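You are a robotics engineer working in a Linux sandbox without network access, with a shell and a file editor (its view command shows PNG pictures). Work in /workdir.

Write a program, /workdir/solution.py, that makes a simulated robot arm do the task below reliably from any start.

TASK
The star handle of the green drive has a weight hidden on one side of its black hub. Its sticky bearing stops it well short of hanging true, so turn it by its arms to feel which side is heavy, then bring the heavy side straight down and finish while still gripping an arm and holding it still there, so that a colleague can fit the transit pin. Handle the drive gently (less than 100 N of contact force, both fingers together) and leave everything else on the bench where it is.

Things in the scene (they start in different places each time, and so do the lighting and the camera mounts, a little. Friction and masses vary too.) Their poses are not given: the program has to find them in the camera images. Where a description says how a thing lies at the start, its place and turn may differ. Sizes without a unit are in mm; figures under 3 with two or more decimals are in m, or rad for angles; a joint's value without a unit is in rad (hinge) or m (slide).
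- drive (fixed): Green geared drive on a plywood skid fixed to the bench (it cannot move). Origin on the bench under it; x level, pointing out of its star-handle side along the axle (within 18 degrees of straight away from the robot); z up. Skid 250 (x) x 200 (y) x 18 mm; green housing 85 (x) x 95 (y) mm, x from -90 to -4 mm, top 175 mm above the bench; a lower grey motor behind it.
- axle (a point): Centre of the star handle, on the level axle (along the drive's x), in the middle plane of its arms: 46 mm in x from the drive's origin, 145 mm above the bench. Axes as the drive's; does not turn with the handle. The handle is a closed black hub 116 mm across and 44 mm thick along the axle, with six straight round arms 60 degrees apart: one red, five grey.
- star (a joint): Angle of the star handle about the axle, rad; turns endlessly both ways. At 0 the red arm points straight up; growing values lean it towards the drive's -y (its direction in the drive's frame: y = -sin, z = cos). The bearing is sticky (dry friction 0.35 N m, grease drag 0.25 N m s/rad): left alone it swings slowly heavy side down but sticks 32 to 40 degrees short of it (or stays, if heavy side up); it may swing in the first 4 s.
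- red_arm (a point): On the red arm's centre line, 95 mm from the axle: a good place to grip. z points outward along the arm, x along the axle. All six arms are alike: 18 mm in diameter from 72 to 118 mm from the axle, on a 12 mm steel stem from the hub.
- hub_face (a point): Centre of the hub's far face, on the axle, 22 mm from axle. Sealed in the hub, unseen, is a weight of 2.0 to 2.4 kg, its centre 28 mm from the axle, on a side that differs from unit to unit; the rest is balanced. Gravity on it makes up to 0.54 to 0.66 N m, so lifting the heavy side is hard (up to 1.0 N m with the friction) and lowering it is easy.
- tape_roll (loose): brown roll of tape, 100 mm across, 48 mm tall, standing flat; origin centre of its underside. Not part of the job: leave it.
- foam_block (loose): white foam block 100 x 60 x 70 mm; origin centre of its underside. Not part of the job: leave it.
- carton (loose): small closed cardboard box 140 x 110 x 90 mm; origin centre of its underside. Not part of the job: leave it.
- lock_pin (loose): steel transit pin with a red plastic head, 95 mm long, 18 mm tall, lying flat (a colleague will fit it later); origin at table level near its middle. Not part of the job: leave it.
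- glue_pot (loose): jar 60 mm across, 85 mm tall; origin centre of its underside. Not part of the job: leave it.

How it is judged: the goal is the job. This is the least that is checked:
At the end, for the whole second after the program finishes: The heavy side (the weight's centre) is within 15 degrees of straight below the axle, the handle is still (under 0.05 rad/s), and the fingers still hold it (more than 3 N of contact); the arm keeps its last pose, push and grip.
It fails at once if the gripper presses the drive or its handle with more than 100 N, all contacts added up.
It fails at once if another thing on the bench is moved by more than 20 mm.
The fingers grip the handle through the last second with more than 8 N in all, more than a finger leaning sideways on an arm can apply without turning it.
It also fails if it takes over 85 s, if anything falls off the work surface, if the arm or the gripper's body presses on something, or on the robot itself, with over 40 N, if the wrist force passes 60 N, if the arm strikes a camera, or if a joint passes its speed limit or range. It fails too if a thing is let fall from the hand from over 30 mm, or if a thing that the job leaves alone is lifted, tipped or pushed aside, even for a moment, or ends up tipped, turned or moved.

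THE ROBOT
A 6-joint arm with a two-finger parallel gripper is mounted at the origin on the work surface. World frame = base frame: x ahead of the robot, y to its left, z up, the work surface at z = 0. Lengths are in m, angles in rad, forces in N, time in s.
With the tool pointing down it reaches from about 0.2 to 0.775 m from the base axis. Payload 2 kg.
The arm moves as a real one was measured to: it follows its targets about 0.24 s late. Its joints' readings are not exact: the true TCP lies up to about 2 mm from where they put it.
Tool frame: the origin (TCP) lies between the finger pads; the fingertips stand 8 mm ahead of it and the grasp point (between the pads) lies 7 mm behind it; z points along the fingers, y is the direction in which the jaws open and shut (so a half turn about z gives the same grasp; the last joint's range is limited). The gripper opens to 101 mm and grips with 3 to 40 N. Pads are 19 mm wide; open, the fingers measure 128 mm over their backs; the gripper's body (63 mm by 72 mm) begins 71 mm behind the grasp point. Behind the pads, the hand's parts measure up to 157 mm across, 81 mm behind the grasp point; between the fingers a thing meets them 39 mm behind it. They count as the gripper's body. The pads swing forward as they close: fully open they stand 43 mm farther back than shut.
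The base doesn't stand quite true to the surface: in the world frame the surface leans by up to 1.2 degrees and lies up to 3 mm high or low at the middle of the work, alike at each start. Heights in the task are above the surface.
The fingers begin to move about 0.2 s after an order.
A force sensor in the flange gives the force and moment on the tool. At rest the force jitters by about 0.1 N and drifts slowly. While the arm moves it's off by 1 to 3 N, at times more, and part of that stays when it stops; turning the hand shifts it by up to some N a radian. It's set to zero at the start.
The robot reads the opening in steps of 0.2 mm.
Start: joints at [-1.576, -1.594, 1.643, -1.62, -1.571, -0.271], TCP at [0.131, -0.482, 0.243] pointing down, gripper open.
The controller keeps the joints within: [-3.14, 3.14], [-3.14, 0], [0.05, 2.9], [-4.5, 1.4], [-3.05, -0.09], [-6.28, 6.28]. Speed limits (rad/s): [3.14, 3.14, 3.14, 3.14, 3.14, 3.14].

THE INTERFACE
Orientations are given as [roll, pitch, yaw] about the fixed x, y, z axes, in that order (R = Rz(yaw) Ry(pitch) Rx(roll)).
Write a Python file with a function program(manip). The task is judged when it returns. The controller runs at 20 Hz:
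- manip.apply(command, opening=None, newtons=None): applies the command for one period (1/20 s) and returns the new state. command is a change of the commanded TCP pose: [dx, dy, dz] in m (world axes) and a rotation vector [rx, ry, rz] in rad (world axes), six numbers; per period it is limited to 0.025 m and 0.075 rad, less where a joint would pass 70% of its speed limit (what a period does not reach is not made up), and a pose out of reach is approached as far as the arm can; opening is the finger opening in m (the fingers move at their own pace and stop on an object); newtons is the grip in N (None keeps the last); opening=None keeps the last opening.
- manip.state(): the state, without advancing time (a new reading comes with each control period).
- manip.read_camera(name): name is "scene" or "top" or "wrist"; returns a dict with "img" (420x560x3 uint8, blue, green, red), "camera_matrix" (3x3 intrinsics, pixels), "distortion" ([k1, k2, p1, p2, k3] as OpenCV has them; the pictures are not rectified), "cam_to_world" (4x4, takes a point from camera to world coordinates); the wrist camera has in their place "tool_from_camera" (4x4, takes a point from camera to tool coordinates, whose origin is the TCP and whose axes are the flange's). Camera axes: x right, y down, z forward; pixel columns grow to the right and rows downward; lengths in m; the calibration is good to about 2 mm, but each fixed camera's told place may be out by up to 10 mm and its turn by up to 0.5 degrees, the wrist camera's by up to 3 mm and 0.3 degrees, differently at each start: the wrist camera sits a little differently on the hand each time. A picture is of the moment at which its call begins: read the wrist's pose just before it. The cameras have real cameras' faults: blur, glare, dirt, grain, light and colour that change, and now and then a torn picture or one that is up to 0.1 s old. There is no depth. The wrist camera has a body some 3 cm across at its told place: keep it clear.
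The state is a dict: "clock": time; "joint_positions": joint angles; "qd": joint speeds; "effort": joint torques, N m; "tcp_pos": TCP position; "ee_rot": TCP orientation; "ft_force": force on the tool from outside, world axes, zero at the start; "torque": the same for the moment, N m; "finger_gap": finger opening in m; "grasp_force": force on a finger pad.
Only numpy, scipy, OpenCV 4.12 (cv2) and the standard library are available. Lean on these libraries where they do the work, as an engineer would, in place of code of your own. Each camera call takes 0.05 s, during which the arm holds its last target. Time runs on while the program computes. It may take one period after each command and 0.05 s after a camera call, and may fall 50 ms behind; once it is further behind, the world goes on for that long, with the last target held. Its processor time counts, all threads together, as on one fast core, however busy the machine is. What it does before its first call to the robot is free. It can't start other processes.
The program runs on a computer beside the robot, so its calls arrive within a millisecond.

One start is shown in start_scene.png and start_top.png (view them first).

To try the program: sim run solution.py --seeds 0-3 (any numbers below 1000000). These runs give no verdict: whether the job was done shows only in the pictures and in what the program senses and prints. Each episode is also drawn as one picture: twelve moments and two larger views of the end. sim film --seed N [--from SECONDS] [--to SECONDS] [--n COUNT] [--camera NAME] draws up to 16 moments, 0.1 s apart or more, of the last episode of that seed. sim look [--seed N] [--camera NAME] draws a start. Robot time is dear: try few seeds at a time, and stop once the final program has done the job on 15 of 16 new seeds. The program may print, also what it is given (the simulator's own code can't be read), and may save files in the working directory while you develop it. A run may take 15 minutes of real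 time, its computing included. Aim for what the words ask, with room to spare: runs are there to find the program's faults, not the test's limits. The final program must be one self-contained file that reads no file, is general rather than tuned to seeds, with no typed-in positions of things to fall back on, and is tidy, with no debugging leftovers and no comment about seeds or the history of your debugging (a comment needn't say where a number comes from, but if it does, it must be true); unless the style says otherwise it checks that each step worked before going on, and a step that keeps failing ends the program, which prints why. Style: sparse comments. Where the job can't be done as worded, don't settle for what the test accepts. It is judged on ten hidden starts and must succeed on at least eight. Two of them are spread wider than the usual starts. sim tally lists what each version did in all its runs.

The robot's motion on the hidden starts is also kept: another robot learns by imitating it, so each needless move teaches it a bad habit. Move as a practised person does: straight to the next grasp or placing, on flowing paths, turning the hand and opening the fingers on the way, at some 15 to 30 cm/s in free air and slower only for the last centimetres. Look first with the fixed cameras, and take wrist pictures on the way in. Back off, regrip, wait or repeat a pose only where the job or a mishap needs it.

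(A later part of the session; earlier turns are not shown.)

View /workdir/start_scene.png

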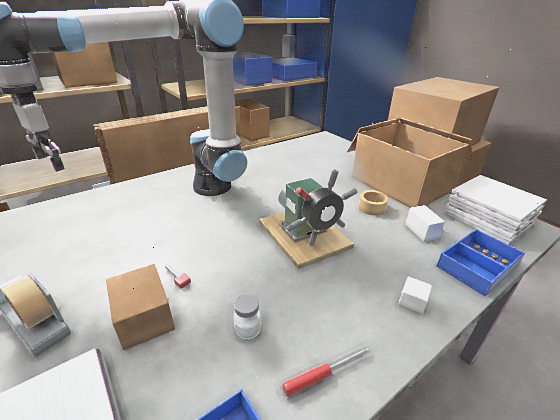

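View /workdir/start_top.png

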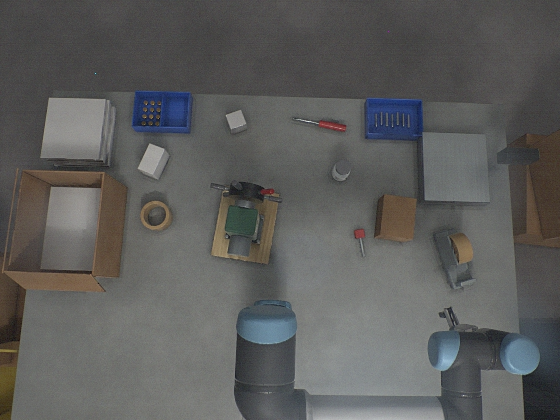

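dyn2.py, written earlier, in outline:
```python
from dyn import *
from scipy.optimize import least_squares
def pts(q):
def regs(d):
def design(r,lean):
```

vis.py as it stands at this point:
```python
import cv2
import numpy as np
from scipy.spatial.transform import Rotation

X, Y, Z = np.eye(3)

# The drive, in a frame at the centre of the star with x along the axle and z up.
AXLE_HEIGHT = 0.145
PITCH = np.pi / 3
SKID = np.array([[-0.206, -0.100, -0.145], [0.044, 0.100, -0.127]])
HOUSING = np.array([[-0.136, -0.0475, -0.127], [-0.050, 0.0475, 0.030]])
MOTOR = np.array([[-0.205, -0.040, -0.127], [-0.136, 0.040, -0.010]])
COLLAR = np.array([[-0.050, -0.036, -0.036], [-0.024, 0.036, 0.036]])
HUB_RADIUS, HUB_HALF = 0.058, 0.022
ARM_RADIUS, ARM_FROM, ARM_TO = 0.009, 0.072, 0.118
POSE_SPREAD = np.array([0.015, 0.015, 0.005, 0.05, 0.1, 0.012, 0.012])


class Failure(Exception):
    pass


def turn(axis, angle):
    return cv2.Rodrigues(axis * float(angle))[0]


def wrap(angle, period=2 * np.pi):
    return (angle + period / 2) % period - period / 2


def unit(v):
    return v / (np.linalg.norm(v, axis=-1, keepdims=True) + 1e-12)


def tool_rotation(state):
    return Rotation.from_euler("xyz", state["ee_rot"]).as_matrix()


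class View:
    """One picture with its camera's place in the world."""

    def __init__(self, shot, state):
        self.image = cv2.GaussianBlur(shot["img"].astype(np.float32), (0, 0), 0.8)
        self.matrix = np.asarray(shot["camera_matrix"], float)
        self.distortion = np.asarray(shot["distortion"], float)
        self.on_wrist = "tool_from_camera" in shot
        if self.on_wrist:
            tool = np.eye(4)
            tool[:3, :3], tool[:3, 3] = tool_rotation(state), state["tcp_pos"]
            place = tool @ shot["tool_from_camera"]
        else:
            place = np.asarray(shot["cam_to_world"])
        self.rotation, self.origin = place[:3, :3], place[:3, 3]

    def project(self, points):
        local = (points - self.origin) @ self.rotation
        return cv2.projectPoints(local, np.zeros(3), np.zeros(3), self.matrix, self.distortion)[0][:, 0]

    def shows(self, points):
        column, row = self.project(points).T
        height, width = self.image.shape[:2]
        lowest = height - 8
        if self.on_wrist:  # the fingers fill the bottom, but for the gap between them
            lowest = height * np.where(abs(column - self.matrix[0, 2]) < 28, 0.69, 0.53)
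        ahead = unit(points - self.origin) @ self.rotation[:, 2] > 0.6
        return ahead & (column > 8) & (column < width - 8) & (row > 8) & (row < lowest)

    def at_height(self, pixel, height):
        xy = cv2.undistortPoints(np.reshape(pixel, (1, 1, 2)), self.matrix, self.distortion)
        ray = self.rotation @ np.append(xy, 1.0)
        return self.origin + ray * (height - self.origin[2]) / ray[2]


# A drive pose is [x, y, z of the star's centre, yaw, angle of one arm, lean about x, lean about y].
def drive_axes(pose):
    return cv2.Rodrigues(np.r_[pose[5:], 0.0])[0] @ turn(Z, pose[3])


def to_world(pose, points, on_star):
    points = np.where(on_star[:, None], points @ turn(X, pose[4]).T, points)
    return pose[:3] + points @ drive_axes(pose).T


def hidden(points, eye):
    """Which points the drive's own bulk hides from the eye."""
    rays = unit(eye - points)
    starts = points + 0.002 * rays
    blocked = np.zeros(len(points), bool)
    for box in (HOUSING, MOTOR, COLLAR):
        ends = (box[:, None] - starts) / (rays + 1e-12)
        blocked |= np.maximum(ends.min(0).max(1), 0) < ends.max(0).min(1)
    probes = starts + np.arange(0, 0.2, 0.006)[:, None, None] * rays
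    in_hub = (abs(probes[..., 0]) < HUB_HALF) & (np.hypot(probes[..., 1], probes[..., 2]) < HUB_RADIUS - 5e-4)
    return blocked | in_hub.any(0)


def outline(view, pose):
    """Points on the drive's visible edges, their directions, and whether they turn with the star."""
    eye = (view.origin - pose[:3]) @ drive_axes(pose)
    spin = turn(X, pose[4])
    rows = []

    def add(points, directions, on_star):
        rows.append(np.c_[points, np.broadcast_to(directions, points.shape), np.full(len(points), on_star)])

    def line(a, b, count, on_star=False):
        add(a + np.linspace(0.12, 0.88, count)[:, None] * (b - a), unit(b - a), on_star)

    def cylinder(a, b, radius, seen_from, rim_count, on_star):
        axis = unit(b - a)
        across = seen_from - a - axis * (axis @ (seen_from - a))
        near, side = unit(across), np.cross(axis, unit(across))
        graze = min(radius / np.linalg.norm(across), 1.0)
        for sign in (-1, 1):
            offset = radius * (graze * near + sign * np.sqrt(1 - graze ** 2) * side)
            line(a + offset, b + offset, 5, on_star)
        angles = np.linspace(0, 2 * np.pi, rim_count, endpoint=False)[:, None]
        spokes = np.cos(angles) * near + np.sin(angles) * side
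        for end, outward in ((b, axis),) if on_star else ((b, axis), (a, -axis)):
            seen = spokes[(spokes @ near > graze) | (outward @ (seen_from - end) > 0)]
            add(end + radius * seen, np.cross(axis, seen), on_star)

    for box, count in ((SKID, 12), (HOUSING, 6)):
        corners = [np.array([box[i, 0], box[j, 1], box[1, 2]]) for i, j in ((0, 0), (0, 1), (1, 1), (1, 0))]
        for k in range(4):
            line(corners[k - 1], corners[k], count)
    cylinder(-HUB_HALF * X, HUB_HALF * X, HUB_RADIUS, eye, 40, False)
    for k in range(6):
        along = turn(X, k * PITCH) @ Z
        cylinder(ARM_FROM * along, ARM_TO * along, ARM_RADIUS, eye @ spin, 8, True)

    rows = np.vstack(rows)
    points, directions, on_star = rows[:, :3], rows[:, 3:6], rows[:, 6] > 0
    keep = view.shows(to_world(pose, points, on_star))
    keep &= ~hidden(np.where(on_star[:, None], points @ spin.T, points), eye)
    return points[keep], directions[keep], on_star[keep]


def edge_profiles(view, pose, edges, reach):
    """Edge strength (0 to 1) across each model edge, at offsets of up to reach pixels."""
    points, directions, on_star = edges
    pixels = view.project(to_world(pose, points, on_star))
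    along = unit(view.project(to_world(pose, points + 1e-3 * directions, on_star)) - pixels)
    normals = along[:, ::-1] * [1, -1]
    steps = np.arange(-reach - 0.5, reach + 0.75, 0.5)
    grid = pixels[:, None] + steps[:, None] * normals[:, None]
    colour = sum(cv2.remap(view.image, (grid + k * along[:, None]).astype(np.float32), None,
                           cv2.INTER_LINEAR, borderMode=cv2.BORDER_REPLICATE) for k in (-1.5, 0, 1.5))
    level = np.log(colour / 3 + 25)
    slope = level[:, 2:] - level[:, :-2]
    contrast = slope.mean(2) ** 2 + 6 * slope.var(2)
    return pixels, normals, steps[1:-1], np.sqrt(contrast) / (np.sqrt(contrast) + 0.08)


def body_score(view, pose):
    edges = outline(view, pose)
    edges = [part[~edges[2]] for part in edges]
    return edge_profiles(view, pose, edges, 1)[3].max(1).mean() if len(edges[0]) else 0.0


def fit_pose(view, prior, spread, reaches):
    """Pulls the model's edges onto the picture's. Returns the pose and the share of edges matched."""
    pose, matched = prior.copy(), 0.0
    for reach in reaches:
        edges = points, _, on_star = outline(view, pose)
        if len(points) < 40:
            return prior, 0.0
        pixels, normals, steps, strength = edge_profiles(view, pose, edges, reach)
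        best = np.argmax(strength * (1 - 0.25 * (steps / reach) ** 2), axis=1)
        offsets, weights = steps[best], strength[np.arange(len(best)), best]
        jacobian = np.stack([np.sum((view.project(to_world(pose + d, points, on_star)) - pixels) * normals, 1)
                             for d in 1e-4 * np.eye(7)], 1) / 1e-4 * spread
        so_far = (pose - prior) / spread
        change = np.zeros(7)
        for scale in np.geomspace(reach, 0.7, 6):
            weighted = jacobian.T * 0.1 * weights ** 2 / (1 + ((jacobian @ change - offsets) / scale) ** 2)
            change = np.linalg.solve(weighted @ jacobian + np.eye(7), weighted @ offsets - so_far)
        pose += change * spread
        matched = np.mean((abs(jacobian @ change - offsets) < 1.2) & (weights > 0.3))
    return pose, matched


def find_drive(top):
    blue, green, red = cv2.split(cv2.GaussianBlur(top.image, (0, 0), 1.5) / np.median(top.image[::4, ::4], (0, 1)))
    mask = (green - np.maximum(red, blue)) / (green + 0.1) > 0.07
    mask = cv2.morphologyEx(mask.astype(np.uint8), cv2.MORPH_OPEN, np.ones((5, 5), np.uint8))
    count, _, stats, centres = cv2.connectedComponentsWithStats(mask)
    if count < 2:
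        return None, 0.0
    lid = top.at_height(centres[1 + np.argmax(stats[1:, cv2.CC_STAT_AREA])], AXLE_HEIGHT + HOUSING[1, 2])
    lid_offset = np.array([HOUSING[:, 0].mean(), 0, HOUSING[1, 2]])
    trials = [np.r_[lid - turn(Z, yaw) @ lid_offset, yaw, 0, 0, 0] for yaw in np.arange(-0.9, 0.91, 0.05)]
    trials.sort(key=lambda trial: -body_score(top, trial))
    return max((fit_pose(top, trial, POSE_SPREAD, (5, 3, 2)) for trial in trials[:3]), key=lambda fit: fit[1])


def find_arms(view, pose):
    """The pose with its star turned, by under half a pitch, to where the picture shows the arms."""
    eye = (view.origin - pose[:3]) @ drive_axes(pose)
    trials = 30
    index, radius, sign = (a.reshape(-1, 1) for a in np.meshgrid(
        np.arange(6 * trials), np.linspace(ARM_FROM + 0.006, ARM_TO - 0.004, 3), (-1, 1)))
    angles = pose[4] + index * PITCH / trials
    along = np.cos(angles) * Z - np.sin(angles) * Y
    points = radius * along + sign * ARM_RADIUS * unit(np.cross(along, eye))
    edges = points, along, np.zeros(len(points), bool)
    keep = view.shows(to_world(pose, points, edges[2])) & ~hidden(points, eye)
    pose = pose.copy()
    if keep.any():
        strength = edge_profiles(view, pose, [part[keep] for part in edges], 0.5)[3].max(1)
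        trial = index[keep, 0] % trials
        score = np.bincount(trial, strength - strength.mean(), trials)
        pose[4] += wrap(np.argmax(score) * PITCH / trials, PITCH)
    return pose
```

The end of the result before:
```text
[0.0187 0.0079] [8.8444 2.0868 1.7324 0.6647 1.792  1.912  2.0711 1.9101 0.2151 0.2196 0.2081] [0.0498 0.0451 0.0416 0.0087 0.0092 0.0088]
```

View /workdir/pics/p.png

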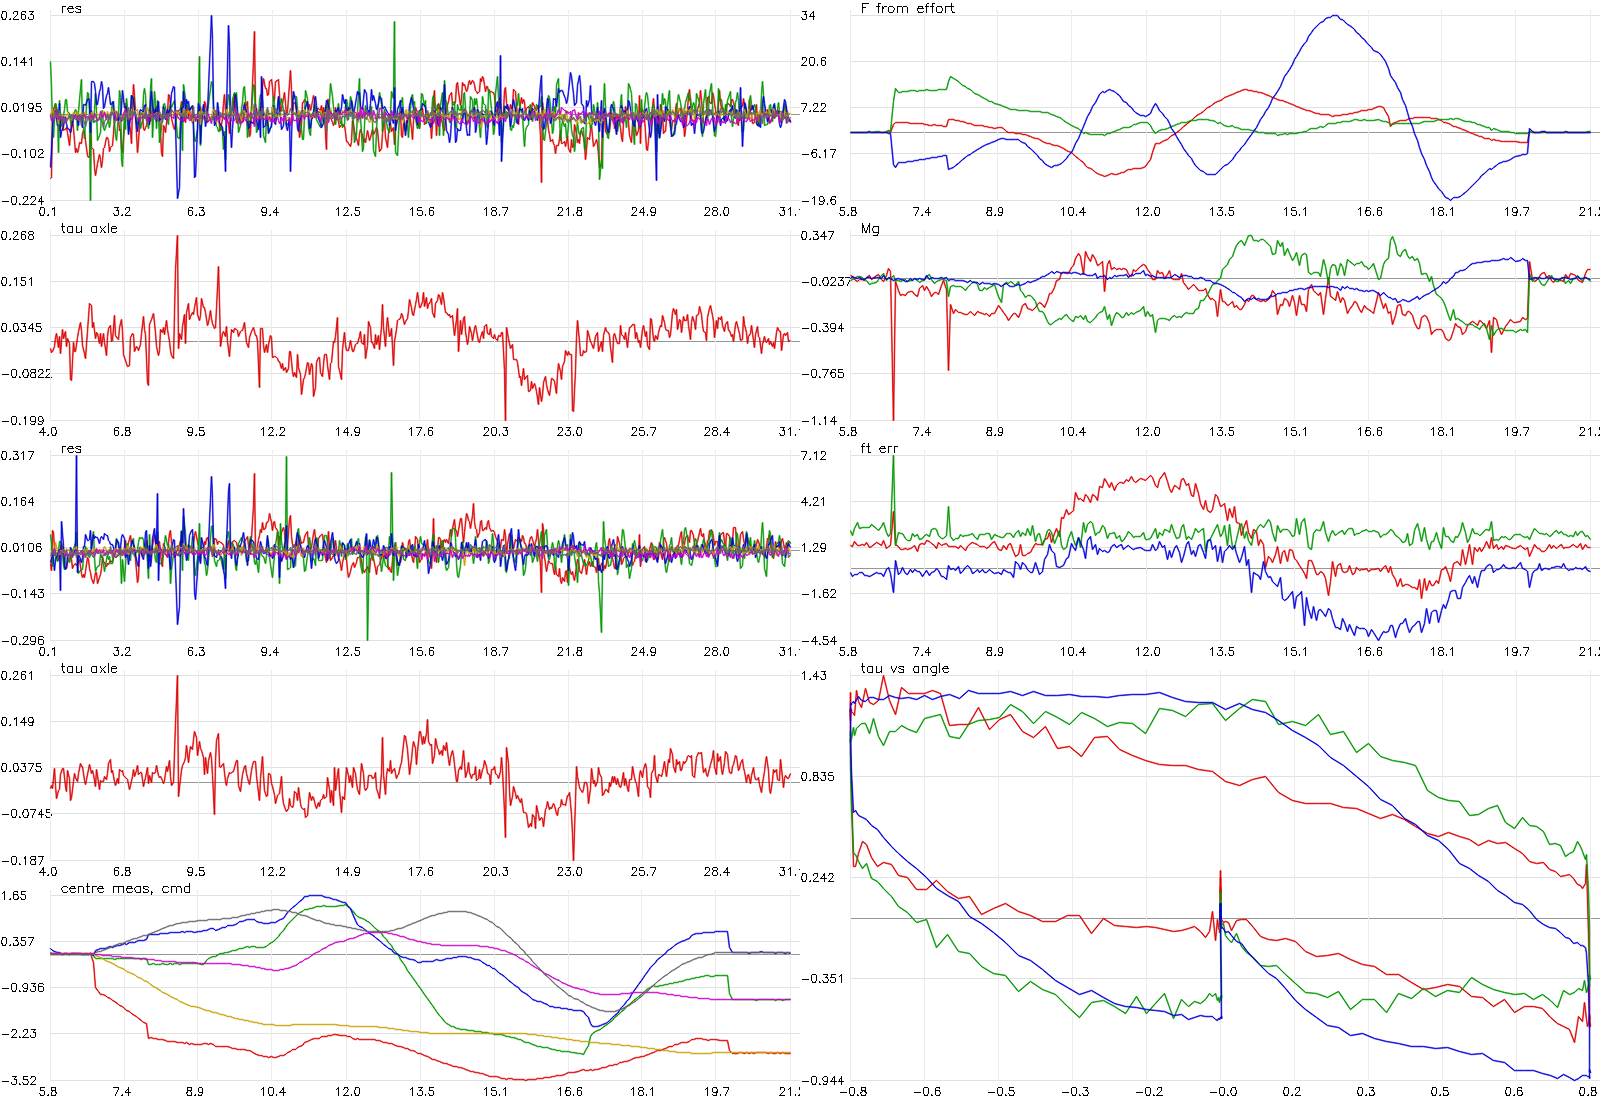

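```bash
cd /workdir; cat > solution.py <<'E'
"""Turns the drive's star handle heavy side down and holds it there.

The jaws close along the axle, so the arms can swing through them while they are open.
The handle's torque is felt in the joint torques, as the wrist force drifts when the hand tilts.
"""
import cv2
import numpy as np
from scipy.spatial.transform import Rotation

X, Y, Z = np.eye(3)
PERIOD = 0.05

# The robot: Denavit-Hartenberg rows (d, a, alpha), then values fitted to its joint torques in free air.
LINKS = ((0.1625, 0, np.pi / 2), (0, -0.425, 0), (0, -0.3922, 0),
         (0.1333, 0, np.pi / 2), (0.0997, 0, -np.pi / 2), (0.0996, 0, 0))
MASSES = np.array([8.8444, 2.0868, 1.7324, 0.6647, 1.792])
ROTOR_INERTIAS = np.array([1.912, 2.071, 1.910, 0.215, 0.220, 0.208])
SPEED_TERMS = np.zeros(6)
BENCH_AXES = Rotation.from_rotvec([0.0187, 0.0079, 0]).as_matrix()
UPPER_ARM_OFFSET = 0.138
GRASP_BEHIND_TCP = 0.007

# The drive, in a frame at the centre of the star with x along the axle and z up.
AXLE_HEIGHT = 0.145
PITCH = np.pi / 3
SKID = np.array([[-0.206, -0.100, -0.145], [0.044, 0.100, -0.127]])
HOUSING = np.array([[-0.136, -0.0475, -0.127], [-0.050, 0.0475, 0.030]])
MOTOR = np.array([[-0.205, -0.040, -0.127], [-0.136, 0.040, -0.010]])
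COLLAR = np.array([[-0.050, -0.036, -0.036], [-0.024, 0.036, 0.036]])
HUB_RADIUS, HUB_HALF = 0.058, 0.022
ARM_RADIUS, ARM_FROM, ARM_TO = 0.009, 0.072, 0.118
HAND_DOWN = np.array([[0, -1, 0], [-1, 0, 0], [0, 0, -1.0]])

# A drive pose is [x, y, z of the star's centre, yaw, angle of one arm].
POSE_SPREAD = np.array([0.015, 0.015, 0.004, 0.05, 0.1])
GOOD_MATCH = 0.6

# Torque terms: weight, dry friction, drag, and the measurement's offset and drift with angle.
TORQUE_PRIOR = np.array([0.6, 0.35, 0.25, 0, 0])
TORQUE_SPREAD = np.array([0.04, 0.05, 0.08, 0.02, 0.05])
TORQUE_NOISE = 0.07

OPENING = 0.06
HOVER_RADIUS, CLEAR_RADIUS, GRIP_RADIUS = 0.185, 0.15, 0.1
TOUCH_NEWTONS, GRIP_NEWTONS = 8, 24
TILT_LIMIT = 0.95
TURN_SPEED = 0.4
OVERSHOOT = 0.25
MAX_GRIPS = 5
DEADLINE = 78


class Failure(Exception):
    pass


def turn(axis, angle):
    return cv2.Rodrigues(axis * float(angle))[0]


def rotation_between(start, end):
    return Rotation.from_matrix(end @ start.T).as_rotvec()


def wrap(angle, period=2 * np.pi):
    return (angle + period / 2) % period - period / 2


def unit(v):
    return v / (np.linalg.norm(v, axis=-1, keepdims=True) + 1e-12)


def limited(v, length):
    return unit(v) * min(np.linalg.norm(v), length)


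def tool_rotation(state):
    return Rotation.from_euler("xyz", state["ee_rot"]).as_matrix()


def series(states, key):
    return np.array([state[key] for state in states])


# ---------------------------------------------------------------- seeing

class View:
    """One picture with its camera's place in the world."""

    def __init__(self, shot, state):
        self.image = cv2.GaussianBlur(shot["img"].astype(np.float32), (0, 0), 0.8)
        self.levels = cv2.log(self.image + 25)
        self.clock = state["clock"]
        self.matrix = np.asarray(shot["camera_matrix"], float)
        self.distortion = np.asarray(shot["distortion"], float)
        self.on_wrist = "tool_from_camera" in shot
        if self.on_wrist:
            tool = np.eye(4)
            tool[:3, :3], tool[:3, 3] = tool_rotation(state), state["tcp_pos"]
            place = tool @ shot["tool_from_camera"]
        else:
            place = np.asarray(shot["cam_to_world"])
        self.rotation, self.origin = place[:3, :3], place[:3, 3]

    def project(self, points):
        local = (points - self.origin) @ self.rotation
        return cv2.projectPoints(local, np.zeros(3), np.zeros(3), self.matrix, self.distortion)[0][:, 0]

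    def shows(self, points):
        column, row = self.project(points).T
        height, width = self.image.shape[:2]
        lowest = height - 8
        if self.on_wrist:  # the fingers fill the bottom, but for the gap between them
            lowest = height * np.where(abs(column - self.matrix[0, 2]) < 36, 0.71, 0.55)
        ahead = unit(points - self.origin) @ self.rotation[:, 2] > 0.6
        return ahead & (column > 8) & (column < width - 8) & (row > 8) & (row < lowest)

    def at_height(self, pixel, height):
        xy = cv2.undistortPoints(np.reshape(pixel, (1, 1, 2)), self.matrix, self.distortion)
        ray = self.rotation @ np.append(xy, 1.0)
        return self.origin + ray * (height - self.origin[2]) / ray[2]

    def edge_strength(self, grid, normals, half_width=0.5, slides=(-1.5, 0, 1.5)):
        """Contrast (0 to 1) at each row of pixels in grid, across that row's normal."""
        across = normals[:, None]
        along = across[..., ::-1] * [1, -1]

        def sample(shift):
            return cv2.remap(self.levels, (grid + shift).astype(np.float32), None,
                             cv2.INTER_LINEAR, borderMode=cv2.BORDER_REPLICATE)

        step = sum(sample(k * along + half_width * across) - sample(k * along - half_width * across)
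                   for k in slides) / len(slides)
        blue, green, red = np.moveaxis(step, 2, 0)
        grey = (blue + green + red) / 3
        contrast = np.sqrt(grey ** 2 + 2 * ((blue - grey) ** 2 + (green - grey) ** 2 + (red - grey) ** 2))
        return contrast / (contrast + 0.16 * half_width)


def drive_axes(pose):
    return BENCH_AXES @ turn(Z, pose[3])


def to_world(pose, points, on_star):
    points = np.where(on_star[:, None], points @ turn(X, pose[4]).T, points)
    return pose[:3] + points @ drive_axes(pose).T


def hidden(points, eye):
    """Which points the drive's own bulk hides from the eye."""
    rays = unit(eye - points)
    starts = points + 0.002 * rays
    blocked = np.zeros(len(points), bool)
    for box in (HOUSING, MOTOR, COLLAR):
        ends = (box[:, None] - starts) / (rays + 1e-12)
        blocked |= np.maximum(ends.min(0).max(1), 0) < ends.max(0).min(1)
    x, y, z = (starts + np.arange(0, 0.2, 0.006)[:, None, None] * rays).T
    return blocked | np.any((abs(x) < HUB_HALF) & (y * y + z * z < (HUB_RADIUS - 5e-4) ** 2), axis=1)


def outline(view, pose):
    """Points on the drive's visible edges, their directions, and whether they turn with the star."""
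    eye = (view.origin - pose[:3]) @ drive_axes(pose)
    spin = turn(X, pose[4])
    rows = []

    def add(points, directions, on_star):
        rows.append(np.c_[points, np.broadcast_to(directions, points.shape), np.full(len(points), on_star)])

    def line(a, b, count, on_star=False):
        add(a + np.linspace(0.12, 0.88, count)[:, None] * (b - a), unit(b - a), on_star)

    def cylinder(a, b, radius, seen_from, rim_count, on_star):
        axis = unit(b - a)
        across = seen_from - a - axis * (axis @ (seen_from - a))
        near, side = unit(across), np.cross(axis, unit(across))
        graze = min(radius / np.linalg.norm(across), 1.0)
        for sign in (-1, 1):
            offset = radius * (graze * near + sign * np.sqrt(1 - graze ** 2) * side)
            line(a + offset, b + offset, 5, on_star)
        angles = np.linspace(0, 2 * np.pi, rim_count, endpoint=False)[:, None]
        spokes = np.cos(angles) * near + np.sin(angles) * side
        for end, outward in ((b, axis),) if on_star else ((b, axis), (a, -axis)):
            seen = spokes[(spokes @ near > graze) | (outward @ (seen_from - end) > 0)]
            add(end + radius * seen, np.cross(axis, seen), on_star)

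    for box, count in ((SKID, 12), (HOUSING, 6)):
        corners = [np.array([box[i, 0], box[j, 1], box[1, 2]]) for i, j in ((0, 0), (0, 1), (1, 1), (1, 0))]
        for k in range(4):
            line(corners[k - 1], corners[k], count)
    cylinder(-HUB_HALF * X, HUB_HALF * X, HUB_RADIUS, eye, 40, False)
    for k in range(6):
        along = turn(X, k * PITCH) @ Z
        cylinder(ARM_FROM * along, ARM_TO * along, ARM_RADIUS, eye @ spin, 8, True)

    rows = np.vstack(rows)
    points, directions, on_star = rows[:, :3], rows[:, 3:6], rows[:, 6] > 0
    keep = view.shows(to_world(pose, points, on_star))
    keep &= ~hidden(np.where(on_star[:, None], points @ spin.T, points), eye)
    return points[keep], directions[keep], on_star[keep]


def project_edges(view, pose, edges):
    points, directions, on_star = edges
    pixels = view.project(to_world(pose, points, on_star))
    along = unit(view.project(to_world(pose, points + 1e-3 * directions, on_star)) - pixels)
    return pixels, along[:, ::-1] * [1, -1]


def pixel_jacobian(view, pose, edges, pixels):
    points, _, on_star = edges
    return np.stack([view.project(to_world(pose + d, points, on_star)) - pixels
                     for d in 1e-4 * np.eye(5)], 1) / 1e-4


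def slide_onto_body(view, pose, reach):
    """Searches the bench around the pose for the drive's fixed parts. Returns a pose and its score."""
    edges = outline(view, pose)
    edges = [part[~edges[2]] for part in edges]
    if len(edges[0]) < 20:
        return pose, 0.0
    pixels, normals = project_edges(view, pose, edges)
    shifts = np.mgrid[-reach:reach + 1e-6:0.003, -reach:reach + 1e-6:0.003].reshape(2, -1).T
    grid = pixels[:, None] + shifts @ pixel_jacobian(view, pose, edges, pixels)[:, :2]
    scores = view.edge_strength(grid, normals, 2.0 if view.on_wrist else 1.0, (0,)).mean(0)
    return pose + np.r_[shifts[np.argmax(scores)], 0, 0, 0], scores.max()


def spin_onto_arms(view, pose, trials=40):
    """The pose with its star turned, by under half a pitch, to where the picture shows the arms."""
    eye = (view.origin - pose[:3]) @ drive_axes(pose)
    angles = pose[4] + np.arange(6 * trials)[:, None] * PITCH / trials
    along = np.cos(angles) * Z - np.sin(angles) * Y
    side = unit(np.cross(along, eye))
    near = np.cross(side, along)
    marks = [(radius * along + sign * ARM_RADIUS * side, along)
             for radius in (ARM_FROM + 0.008, ARM_TO - 0.004) for sign in (-1, 1)]
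    tip_outline = near * np.where(along @ eye > ARM_TO, -1, 1)[:, None]
    for angle in (-0.6, 0, 0.6):
        spoke = np.cos(angle) * tip_outline + np.sin(angle) * side
        marks.append((ARM_TO * along + ARM_RADIUS * spoke, np.cross(along, spoke)))
    points, directions = np.concatenate(marks, axis=1)
    edges = points, directions, np.zeros(len(points), bool)
    keep = np.flatnonzero(view.shows(to_world(pose, points, edges[2])) & ~hidden(points, eye))
    if not len(keep):
        return pose
    pixels, normals = project_edges(view, pose, [part[keep] for part in edges])
    strength = view.edge_strength(pixels[:, None], normals, 2.5 if view.on_wrist else 1.0)[:, 0]
    scores = np.bincount(keep % trials, strength - strength.mean(), trials)
    return pose + np.r_[0, 0, 0, 0, wrap(np.argmax(scores) * PITCH / trials, PITCH)]


def fit_pose(view, prior, reaches):
    """Pulls the model's edges onto the picture's. Returns the pose and the share of edges matched."""
    pose, matched = prior.copy(), 0.0
    for reach in reaches:
        edges = outline(view, pose)
        if len(edges[0]) < 70:
            return prior, 0.0
        pixels, normals = project_edges(view, pose, edges)
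        steps = np.arange(-reach, reach + 0.25, 0.5)
        strength = view.edge_strength(pixels[:, None] + steps[:, None] * normals[:, None], normals)
        best = np.argmax(strength * (1 - 0.25 * (steps / reach) ** 2), axis=1)
        offsets, weights = steps[best], strength[np.arange(len(best)), best]
        jacobian = np.einsum("npc,nc->np", pixel_jacobian(view, pose, edges, pixels), normals) * POSE_SPREAD
        so_far, change = (pose - prior) / POSE_SPREAD, np.zeros(5)
        for scale in np.geomspace(reach, 0.7, 6):
            weighted = jacobian.T * 0.1 * weights ** 2 / (1 + ((jacobian @ change - offsets) / scale) ** 2)
            change = np.linalg.solve(weighted @ jacobian + np.eye(5), weighted @ offsets - so_far)
        pose += change * POSE_SPREAD
        matched = np.mean((abs(jacobian @ change - offsets) < 1.2) & (weights > 0.3))
    return pose, matched


def locate(view, guess, reach):
    pose = slide_onto_body(view, guess, reach)[0]
    pose = np.r_[fit_pose(view, pose, (5,))[0][:4], guess[4]]
    return fit_pose(view, spin_onto_arms(view, pose), (4, 2))


def find_drive(top):
    """The drive's pose in the top picture, starting from its green lid, or None."""
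    balanced = cv2.GaussianBlur(top.image, (0, 0), 1.5) / np.median(top.image[::4, ::4], (0, 1))
    blue, green, red = cv2.split(balanced)
    mask = (green - np.maximum(red, blue)) / (green + 0.1) > 0.07
    mask = cv2.morphologyEx(mask.astype(np.uint8), cv2.MORPH_OPEN, np.ones((5, 5), np.uint8))
    _, _, stats, centres = cv2.connectedComponentsWithStats(mask)
    lid_offset = np.array([HOUSING[:, 0].mean(), 0, HOUSING[1, 2]])
    for blob in 1 + np.argsort(-stats[1:, cv2.CC_STAT_AREA])[:3]:
        lid = top.at_height(centres[blob], AXLE_HEIGHT + lid_offset[2])
        trials = [slide_onto_body(top, np.r_[lid - turn(Z, yaw) @ lid_offset, yaw, 0], 0.018)
                  for yaw in np.arange(-0.7, 0.71, 0.07)]
        pose, matched = locate(top, max(trials, key=lambda trial: trial[1])[0], 0.003)
        if matched > GOOD_MATCH:
            return pose
    return None


class Tracker:
    """Follows the handle's swing with the scene camera and the drive's place with the wrist camera."""

    def __init__(self, robot):
        self.robot = robot
        for _ in range(5):
            scene = robot.look("scene")
            from_top = find_drive(robot.look("top"))
            if from_top is not None:
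                self.from_scene, matched = locate(scene, from_top, 0.045)
                if matched > GOOD_MATCH:
                    break
        else:
            raise Failure("the fixed cameras do not show the drive")
        self.pose = (from_top + self.from_scene) / 2
        self.swing = [(scene.clock, self.from_scene[4])]
        self.close_fits = []
        self.confirmed = False
        self.watch_swing()

    @property
    def angle(self):
        return self.swing[-1][1]

    @property
    def speed(self):
        now = self.swing[-1][0]
        earlier = [sample for sample in self.swing if sample[0] < now - 0.24]
        return abs(self.angle - earlier[-1][1]) / (now - earlier[-1][0]) if earlier else np.inf

    @property
    def swing_direction(self):
        swung = self.angle - self.swing[0][1]
        return np.sign(swung) if abs(swung) > 0.05 else 0

    def watch_swing(self):
        view = self.robot.look("scene")
        pose, matched = fit_pose(view, spin_onto_arms(view, np.r_[self.from_scene[:4], self.angle]), (2, 2))
        if matched > GOOD_MATCH:
            self.swing.append((view.clock, pose[4]))

    def look_closely(self):
        pose, matched = locate(self.robot.look("wrist"), self.pose, 0.009 if self.confirmed else 0.036)
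        if matched > GOOD_MATCH:
            self.close_fits.append(pose)
            recent = np.array(self.close_fits[-5:])
            self.pose = np.median(recent, axis=0)
            self.confirmed |= np.sum(np.linalg.norm(recent[:, :3] - self.pose[:3], axis=1) < 0.003) >= 2


# ---------------------------------------------------------------- feeling

def skeleton(joints):
    """The joints' axes, a point on each, and the places of the links' masses."""
    rotation, axes, origins = turn(Z, np.pi), [], [np.zeros(3)]
    for (d, a, alpha), angle in zip(LINKS, joints):
        axes.append(rotation[:, 2])
        rotation = rotation @ turn(Z, angle)
        origins.append(origins[-1] + rotation @ [a, 0, d])
        rotation = rotation @ turn(X, alpha)
    upper_arm = (origins[1] + origins[2]) / 2 + UPPER_ARM_OFFSET * axes[1]
    forearm = (origins[2] + origins[3]) / 2
    return np.array(axes), np.array(origins[:6]), np.array([upper_arm, forearm, *origins[4:]])


def joint_load(states):
    """The mean joint torques over a few states, less those that carry and move the robot itself."""
    clock, speeds = series(states, "clock"), series(states, "qd")
    joints, speed = series(states, "joint_positions").mean(0), speeds.mean(0)
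    acceleration = np.polyfit(clock - clock[0], speeds, 1)[0]
    axes, origins, places = skeleton(joints)
    before, after = (skeleton(joints + speed * dt + acceleration * dt ** 2 / 2)[2] for dt in (-PERIOD, PERIOD))
    forces = MASSES[:, None] * ((before + after - 2 * places) / PERIOD ** 2 + 9.81 * BENCH_AXES[:, 2])
    own = [axes[j] @ np.cross(places - origins[j], forces)[max(j - 1, 0):].sum(0) for j in range(6)]
    return series(states, "effort").mean(0) - own - ROTOR_INERTIAS * acceleration - SPEED_TERMS * speed


def torque_on_handle(states, tare, pose):
    axes, origins, _ = skeleton(series(states, "joint_positions").mean(0))
    wrench = np.linalg.solve(np.c_[np.cross(axes, pose[:3] - origins), axes], joint_load(states) - tare)
    return wrench[3:] @ drive_axes(pose)[:, 0]


def find_bottom(samples):
    """The hand's tilt at which the weight hangs straight down, or None while that is unclear."""
    if len(samples) < 8:
        return None
    tilt, speed, torque = np.transpose(samples)
    trials = np.radians(np.arange(-180, 180.0))
    terms = np.stack(np.broadcast_arrays(np.sin(tilt - trials[:, None]), np.sign(speed), speed,
                                         1.0, tilt - tilt[0]), axis=2)
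    misfit = (torque - terms @ TORQUE_PRIOR)[..., None] / TORQUE_NOISE
    scaled = np.swapaxes(terms * TORQUE_SPREAD / TORQUE_NOISE, 1, 2)
    pull = scaled @ misfit
    correction = np.linalg.solve(scaled @ np.swapaxes(scaled, 1, 2) + np.eye(5), pull)
    cost = np.sum(misfit ** 2, (1, 2)) - np.sum(pull * correction, (1, 2))
    bottom = trials[np.argmin(cost)]
    rival = cost[abs(wrap(trials - bottom)) > 0.8].min()
    return bottom if rival > cost.min() + 12 and cost.min() < 4 * len(samples) else None


# ---------------------------------------------------------------- moving

class Robot:
    """Keeps the commanded pose and the states read so far."""

    def __init__(self, manip):
        self.manip = manip
        self.states = [manip.state()]
        self.position, self.rotation = np.array(self.state["tcp_pos"]), tool_rotation(self.state)

    @property
    def state(self):
        return self.states[-1]

    @property
    def holds_arm(self):
        return abs(self.state["finger_gap"] - 2 * ARM_RADIUS) < 0.003 and self.state["grasp_force"] > 3

    def look(self, camera):
        state = self.manip.state()
        return View(self.manip.read_camera(camera), state)

    def step(self, position, rotation, opening=None, newtons=None):
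        if self.state["clock"] > DEADLINE:
            raise Failure("out of time")
        shift = limited(position - self.position, 0.024)
        twist = limited(rotation_between(self.rotation, rotation), 0.06)
        self.position, self.rotation = self.position + shift, turn(twist, 1) @ self.rotation
        self.states.append(self.manip.apply(np.r_[shift, twist], opening, newtons))

    def let_go(self):
        for _ in range(30):
            self.step(self.position, self.rotation, OPENING)
            if self.state["finger_gap"] > 2 * ARM_RADIUS + 0.004:
                return
        raise Failure("the fingers do not open")


class Ramp:
    """A value that follows its goal with limited speed and acceleration."""

    def __init__(self, value, top_speed, acceleration):
        self.value, self.speed, self.top_speed, self.acceleration = value, 0.0, top_speed, acceleration

    def follow(self, goal, dt=PERIOD):
        gap, change = goal - self.value, self.acceleration * dt
        braking = np.sqrt(change ** 2 + 2 * self.acceleration * abs(gap)) - change
        self.speed += np.clip(np.sign(gap) * min(self.top_speed, braking) - self.speed, -change, change)
        self.value += self.speed * dt
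        return self.value


def hand_pose(pose, angle, tilt, radius):
    """The TCP pose that has the grasp point in the star's plane, with the hand tilted about the axle."""
    axes = drive_axes(pose)
    rotation = axes @ turn(X, tilt) @ HAND_DOWN
    return pose[:3] + radius * axes @ turn(X, angle) @ Z + GRASP_BEHIND_TCP * rotation[:, 2], rotation


def reach_for_arm(robot, tracker, direction=0, start=None):
    """Brings the open jaws round an arm at rest, from afar or from start, an (angle, tilt) on the star.

    Picks the arm that leaves room to turn in the given direction. Returns its angle and the hand's tilt.
    """
    def middle():
        return -0.35 * (direction or tracker.swing_direction)

    pose = tracker.pose.copy()
    angle, tilt = (Ramp(value, 0.7, 1.5) for value in start or (0.0, middle()))
    radius = Ramp(GRIP_RADIUS if start else HOVER_RADIUS, 0.12, 0.3)
    position, rotation = hand_pose(pose, angle.value, tilt.value, radius.value)
    offset, twist = robot.position - position, rotation_between(rotation, robot.rotation)
    distance = np.linalg.norm(offset) + 1e-6
    way_left = Ramp(distance, 0.3, 0.45)
    arm, dt = None, PERIOD

    for count in range(260):
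        if tracker.speed > 0.25:
            arm = None
        elif way_left.value < 0.3:
            wanted = middle() if arm is None or abs(arm - middle()) > 0.7 else arm
            arm = wanted + wrap(tracker.angle - wanted, PITCH)
        goal = middle() if arm is None else arm
        goal_tilt = (goal + middle()) / 2
        goal_radius = HOVER_RADIUS if way_left.value > 0.05 else CLEAR_RADIUS
        if tracker.confirmed and way_left.value < 0.02:
            goal_radius = GRIP_RADIUS

        look = None
        if count % 6 == 5:
            look = tracker.watch_swing
        elif count % 2 and way_left.value < 0.08 and len(tracker.close_fits) < 6:
            look = tracker.look_closely
        # The period a picture takes is made up half before it and half after.
        pause = PERIOD / 2 if look else 0
        dt += pause
        pose += 0.35 * (tracker.pose - pose)
        position, rotation = hand_pose(pose, angle.follow(goal if way_left.value < 0.12 else 0.0, dt),
                                       tilt.follow(goal_tilt, dt), radius.follow(goal_radius, dt))
        share = way_left.follow(0, dt) / distance
        robot.step(position + share * offset, turn(twist, share) @ rotation, OPENING, TOUCH_NEWTONS)
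        dt = PERIOD + pause
        if np.linalg.norm(robot.state["ft_force"]) > 20:
            raise Failure("the hand met something on its way to the handle")
        if look:
            look()

        miss = robot.state["tcp_pos"] - hand_pose(tracker.pose, goal, goal_tilt, GRIP_RADIUS)[0]
        if arm is not None and tracker.speed < 0.05 and np.linalg.norm(miss) < 0.003:
            return goal, goal_tilt
    raise Failure("the handle is not seen at rest" if tracker.confirmed
                  else "the wrist camera does not show the drive")


class Grip:
    """A hold on one arm. The hand turns with the handle and yields in the directions the handle cannot."""

    def __init__(self, robot, pose, angle, tilt):
        self.robot, self.pose = robot, pose
        self.axes = drive_axes(pose)
        self.slant = angle - tilt
        self.tilt = Ramp(tilt, TURN_SPEED, 0.8)
        self.give = np.zeros(3)
        for _ in range(5):  # the fingers are not yet touching
            robot.step(*hand_pose(pose, angle, tilt, GRIP_RADIUS), 0, TOUCH_NEWTONS)
        self.force_tare = series(robot.states[-5:], "ft_force").mean(0)
        self.joint_tare = joint_load(robot.states[-6:])

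    @property
    def place(self):
        return self.tilt.value + self.slant, self.tilt.value

    def measured_tilt(self, state):
        _, y, z = -tool_rotation(state)[:, 2] @ self.axes
        return np.arctan2(-y, z)

    def step(self, goal, newtons=None):
        """One period towards the goal tilt. Returns the force along the axle, across the arm and along it."""
        self.tilt.follow(goal)
        arm_axes = self.axes @ turn(X, self.place[0])
        position, rotation = hand_pose(self.pose, *self.place, GRIP_RADIUS)
        self.robot.step(position + arm_axes @ self.give, rotation, None, newtons)
        force = (self.robot.state["ft_force"] - self.force_tare) @ arm_axes
        self.give = limited(self.give + PERIOD * force * [2.8e-4, 0, 1.2e-4], 0.012)
        if np.linalg.norm(force) > 42:
            self.robot.let_go()
            raise Failure("the handle resists too much")
        return force

    def close(self):
        """Centres the jaws on the arm with a light touch, then grips it."""
        for _ in range(70):
            force = self.step(self.tilt.value)
            if self.robot.holds_arm and abs(force[0]) < 8:
                self.step(self.tilt.value, GRIP_NEWTONS)
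                return True
            if self.robot.state["finger_gap"] < ARM_RADIUS:
                break
        return False

    def lower_weight(self, direction):
        """Turns a little past the bottom and back to it, so that friction is felt both ways and cancels.

        If the bottom is out of reach, turns as near to it as the hand can tilt.
        Returns the turn still to go, or None if the grip or the feel failed.
        """
        samples, bottom, sure, outward = [], None, False, True
        goal = direction * TILT_LIMIT
        for count in range(400):
            self.step(goal)
            if not self.robot.holds_arm:
                return None
            states = self.robot.states[-5:]
            first, tilt, last = (self.measured_tilt(state) for state in states[::2])
            speed = (last - first) / (states[-1]["clock"] - states[0]["clock"])
            if abs(speed) > 0.15:
                samples.append((tilt, speed, torque_on_handle(states, self.joint_tare, self.pose)))
                felt = find_bottom(samples)
                sure = felt is not None
                if sure and (outward or abs(goal - self.tilt.value) > 0.04):
                    bottom = felt
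            if bottom is not None:
                beyond = direction * OVERSHOOT if outward and abs(bottom) < TILT_LIMIT else 0
                if abs(bottom) > np.pi - 0.15:  # both ways round are about as far: keep going
                    bottom = goal + wrap(bottom - goal)
                goal = np.clip(bottom + beyond, -TILT_LIMIT, TILT_LIMIT)
                if beyond and direction * (goal - self.tilt.value) < 0.02:
                    outward = False
                    continue
            if count > 10 and abs(goal - self.tilt.value) < 0.002 and abs(speed) < 0.1:
                return wrap(bottom - self.tilt.value) if sure else None
        return None

    def hold_still(self):
        """Waits for the hand to come to rest. Returns whether it did, with the arm firmly gripped."""
        for _ in range(40):
            self.step(self.tilt.value)
            if np.ptp([self.measured_tilt(state) for state in self.robot.states[-5:]]) < 0.001:
                return self.robot.holds_arm and self.robot.state["grasp_force"] > GRIP_NEWTONS / 2
        return False


def hang_weight_down(robot):
    tracker = Tracker(robot)
    direction, place = 0, None
    for _ in range(MAX_GRIPS):
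        if place:
            robot.let_go()
        angle, tilt = reach_for_arm(robot, tracker, direction, place)
        grip = Grip(robot, tracker.pose, angle, tilt)
        direction = direction or tracker.swing_direction or (1 if tilt < 0 else -1)
        to_go = grip.lower_weight(direction) if grip.close() else None
        turned = np.degrees(grip.tilt.value - tilt)
        if to_go is None:
            print("No firm hold or no clear feel of the weight: gripping again.")
            direction = -direction
        elif abs(to_go) < 0.05 and grip.hold_still():
            print(f"Turned {turned:.0f} degrees: the heavy side is down and held.")
            return
        else:
            print(f"Turned {turned:.0f} degrees, {np.degrees(to_go):.0f} to go: changing arms.")
            direction = np.sign(to_go)
        place = grip.place
        tracker.swing = [(robot.state["clock"], place[0])]
    raise Failure(f"the heavy side is not down after {MAX_GRIPS} grips")


def program(manip):
    cv2.setNumThreads(1)
    try:
        hang_weight_down(Robot(manip))
    except Failure as failure:
        print(f"Stopped: {failure}.")
E
cat > fitdyn.py <<'E'
from dyn2 import *
D=[load(pickle.load(open(f,'rb'))[0]) for f in sorted(glob.glob('data/e1_*'))]
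Rg=[regs(d) for d in D]; E=np.concatenate([d['effort'] for d in D]); w=np.array([1,1,1,4,4,4.])
def fit(l):
    A=(np.concatenate([np.concatenate([design(r,l),r[3][...,None]*np.eye(6)],2) for r in Rg])*w[:,None]).reshape(E.size,-1); m=np.linalg.lstsq(A,(E*w).ravel(),rcond=1e-7)[0]; return A@m-(E*w).ravel(),m
l=least_squares(lambda l:fit(l)[0],[.019,.009]).x; res,m=fit(l); print(l,m,res.reshape(-1,6).std(0)/w)
import re
s=open('solution.py').read(); f=lambda v,n:str(np.round(v,n).tolist())
s=re.sub(r"MASSES = np.array\(.*\)","MASSES = np.array(%s)"%f(m[:5],3),s)
s=re.sub(r"INERTIAS = np.array\(.*\)","INERTIAS = np.array(%s)"%f(m[5:11],3),s)
s=re.sub(r"SPEED_TERMS = .*","SPEED_TERMS = np.array(%s)"%f(m[11:],3),s)
s=re.sub(r"from_rotvec\(\[0.*?\]","from_rotvec([%.4f, %.4f, 0]"%tuple(l),s)
open('solution.py','w').write(s)
E
python3 fitdyn.py; sed -n 13,21p solution.py
cat > tv2.py <<'E'
from solution import *
import pickle,glob,time
cv2.setNumThreads(1)
np.set_printoptions(precision=4,suppress=True,linewidth=150)
for f in sorted(glob.glob('data/g_*')):
    for d in pickle.load(open(f,'rb')):
        t=time.process_time(); p=find_drive(View(d['top'],d['s'])); print(p,*locate(View(d['scene'],d['s']),p,.045),round(time.process_time()-t,2))
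rng=np.random.default_rng(0)
for f in sorted(glob.glob('data/e1_*')):
    log,pics=pickle.load(open(f,'rb')); V=[View(c,s) for n,s,c in pics]; p=find_drive(V[0])
    for v in V[2:]:
      for k in range(2):
        t=time.process_time(); print(v.on_wrist,*locate(v,p+rng.uniform(-1,1,5)*[.02,.02,.003,.03,1],.036),round(time.process_time()-t,3))
E
python3 tv2.py
```

```text
[0.0188 0.008 ] [ 8.4343  2.4928  1.529   0.6563  1.8013  1.9251  2.0435  1.9173  0.2169  0.2257  0.2081 -0.1499 -0.034  -0.1016 -0.0239 -0.0201 -0.0156] [0.0319 0.0448 0.0406 0.0084 0.0076 0.0075]
# The robot: Denavit-Hartenberg rows (d, a, alpha), then values fitted to its joint torques in free air.
LINKS = ((0.1625, 0, np.pi / 2), (0, -0.425, 0), (0, -0.3922, 0),
         (0.1333, 0, np.pi / 2), (0.0997, 0, -np.pi / 2), (0.0996, 0, 0))
MASSES = np.array([8.434, 2.493, 1.529, 0.656, 1.801])
ROTOR_INERTIAS = np.array([1.925, 2.044, 1.917, 0.217, 0.226, 0.208])
SPEED_TERMS = np.array([-0.15, -0.034, -0.102, -0.024, -0.02, -0.016])
BENCH_AXES = Rotation.from_rotvec([0.0188, 0.0080, 0]).as_matrix()
UPPER_ARM_OFFSET = 0.138
GRASP_BEHIND_TCP = 0.007
[ 0.5394 -0.1296  0.1448  0.0569  0.2538] [ 0.5402 -0.1247  0.1427  0.0552  0.2527] 0.8786407766990292 0.19
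[ 0.5396 -0.1289  0.1449  0.0593 -0.0996] [ 0.5403 -0.1248  0.1428  0.0588 -0.0938] 0.8962264150943396 0.15
[ 0.5395 -0.1305  0.1448  0.0517 -0.5261] [ 0.5399 -0.1253  0.1427  0.0618 -0.4942] 0.9380952380952381 0.15
[ 0.4554 -0.1478  0.1449 -0.2944 -0.4123] [ 0.4336 -0.1441  0.1453 -0.2941 -0.4134] 0.9767441860465116 0.16
[ 0.4555 -0.1477  0.1449 -0.2931 -0.3808] [ 0.4336 -0.1443  0.1454 -0.2924 -0.3845] 0.9488372093023256 0.17
[ 0.4553 -0.148   0.1449 -0.2954 -0.3775] [ 0.4333 -0.144   0.1453 -0.2917 -0.3725] 0.9534883720930233 0.16
[ 0.5016  0.0341  0.1449 -0.2224 -0.0037] [ 0.4837  0.0357  0.1437 -0.2251 -0.1741] 0.9389671361502347 0.2
[ 0.5004  0.0307  0.145  -0.257   0.0889] [ 0.4841  0.0355  0.1441 -0.2395  0.0839] 0.937799043062201 0.17
[ 0.5001  0.0301  0.1449 -0.2629  0.2123] [ 0.4842  0.0353  0.1443 -0.2425  0.2516] 0.9473684210526315 0.16
[ 0.4844  0.1763  0.1448 -0.2313 -0.0082] [ 0.4909  0.1619  0.1446 -0.2221 -0.0413] 0.8537735849056604 0.17
[ 0.4842  0.1761  0.1448 -0.2336  0.1396] [ 0.4906  0.1623  0.1446 -0.2248  0.1181] 0.9009433962264151 0.15
[ 0.4843  0.1759  0.1448 -0.2338  0.2038] [ 0.4904  0.1627  0.1449 -0.2241  0.1974] 0.8605769230769231 0.15
[ 0.5114 -0.0679  0.1446 -0.2688  0.0994] [ 0.5066 -0.0625  0.1449 -0.2384  0.0951] 0.919431279620853 0.18
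[ 0.5115 -0.0679  0.1446 -0.2688  0.0998] [ 0.5065 -0.0624  0.1448 -0.2377  0.0955] 0.909952606635071 0.19
[ 0.5115 -0.0679  0.1446 -0.269   0.099 ] [ 0.5066 -0.0624  0.1449 -0.2384  0.0947] 0.909952606635071 0.2
[ 0.4784  0.1243  0.1448 -0.1275 -0.1259] [ 0.4734  0.1243  0.1447 -0.1242 -0.2122] 0.9571428571428572 0.2
[ 0.4786  0.1234  0.1448 -0.1399  0.4465] [ 0.4727  0.1253  0.1447 -0.1276  0.5042] 0.9715639810426541 0.19
[ 0.4786  0.1232  0.1447 -0.1424  0.2727] [ 0.4733  0.1249  0.1447 -0.1283  0.2998] 0.975609756097561 0.2
True [ 0.4943  0.1644  0.1427 -0.2334  0.2402] 0.8787878787878788 0.032
True [ 0.4944  0.1641  0.1459 -0.2306  1.2984] 0.8666666666666667 0.028
True [ 0.4943  0.1634  0.1461 -0.234   0.2514] 0.844311377245509 0.032
True [ 0.4944  0.1634  0.143  -0.2309  0.2475] 0.8383233532934131 0.032
False [ 0.4914  0.1614  0.1453 -0.2262  0.2461] 0.8990384615384616 0.032
False [ 0.4934  0.159   0.1469 -0.2275  0.2456] 0.9086538461538461 0.032
True [ 0.4943  0.1633  0.1421 -0.2286  0.2444] 0.8181818181818182 0.028
True [ 0.4942  0.1631  0.1447 -0.2304 -0.797 ] 0.803921568627451 0.029
False [ 0.4912  0.1615  0.145  -0.232   0.2448] 0.9278846153846154 0.03
False [ 0.4919  0.161   0.1453 -0.2355  0.2481] 0.9278846153846154 0.031
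True [ 0.4944  0.1636  0.1462 -0.2332 -0.7918] 0.844311377245509 0.029
True [ 0.4944  0.1636  0.1452 -0.232  -0.7944] 0.9005847953216374 0.03
True [ 0.4899  0.0332  0.1422 -0.2469 -0.6547] 0.8763440860215054 0.03
True [ 0.4898  0.032   0.1462 -0.2463 -0.6478] 0.8494623655913979 0.029
True [ 0.4895  0.0331  0.1425 -0.247  -0.6473] 0.8216216216216217 0.029
True [ 0.4896  0.0329  0.1451 -0.2469 -0.6429] 0.7945945945945946 0.029
False [ 0.4841  0.0346  0.1441 -0.2374 -0.6392] 0.9107981220657277 0.031
False [ 0.4874  0.0317  0.1464 -0.2502  0.4093] 0.8976744186046511 0.03
True [ 0.4893  0.0331  0.1409 -0.2465  0.3989] 0.8555555555555555 0.029
True [ 0.4895  0.0327  0.1443 -0.2476  0.4019] 0.8044692737430168 0.029
False [ 0.4858  0.0333  0.1454 -0.2326 -0.6431] 0.9014084507042254 0.029
False [ 0.487   0.0319  0.1463 -0.2536  0.4143] 0.8976744186046511 0.03
True [ 0.4895  0.0329  0.1437 -0.2489  0.4012] 0.824468085106383 0.029
True [ 0.4894  0.0331  0.1407 -0.2474 -0.6498] 0.851063829787234 0.029
```

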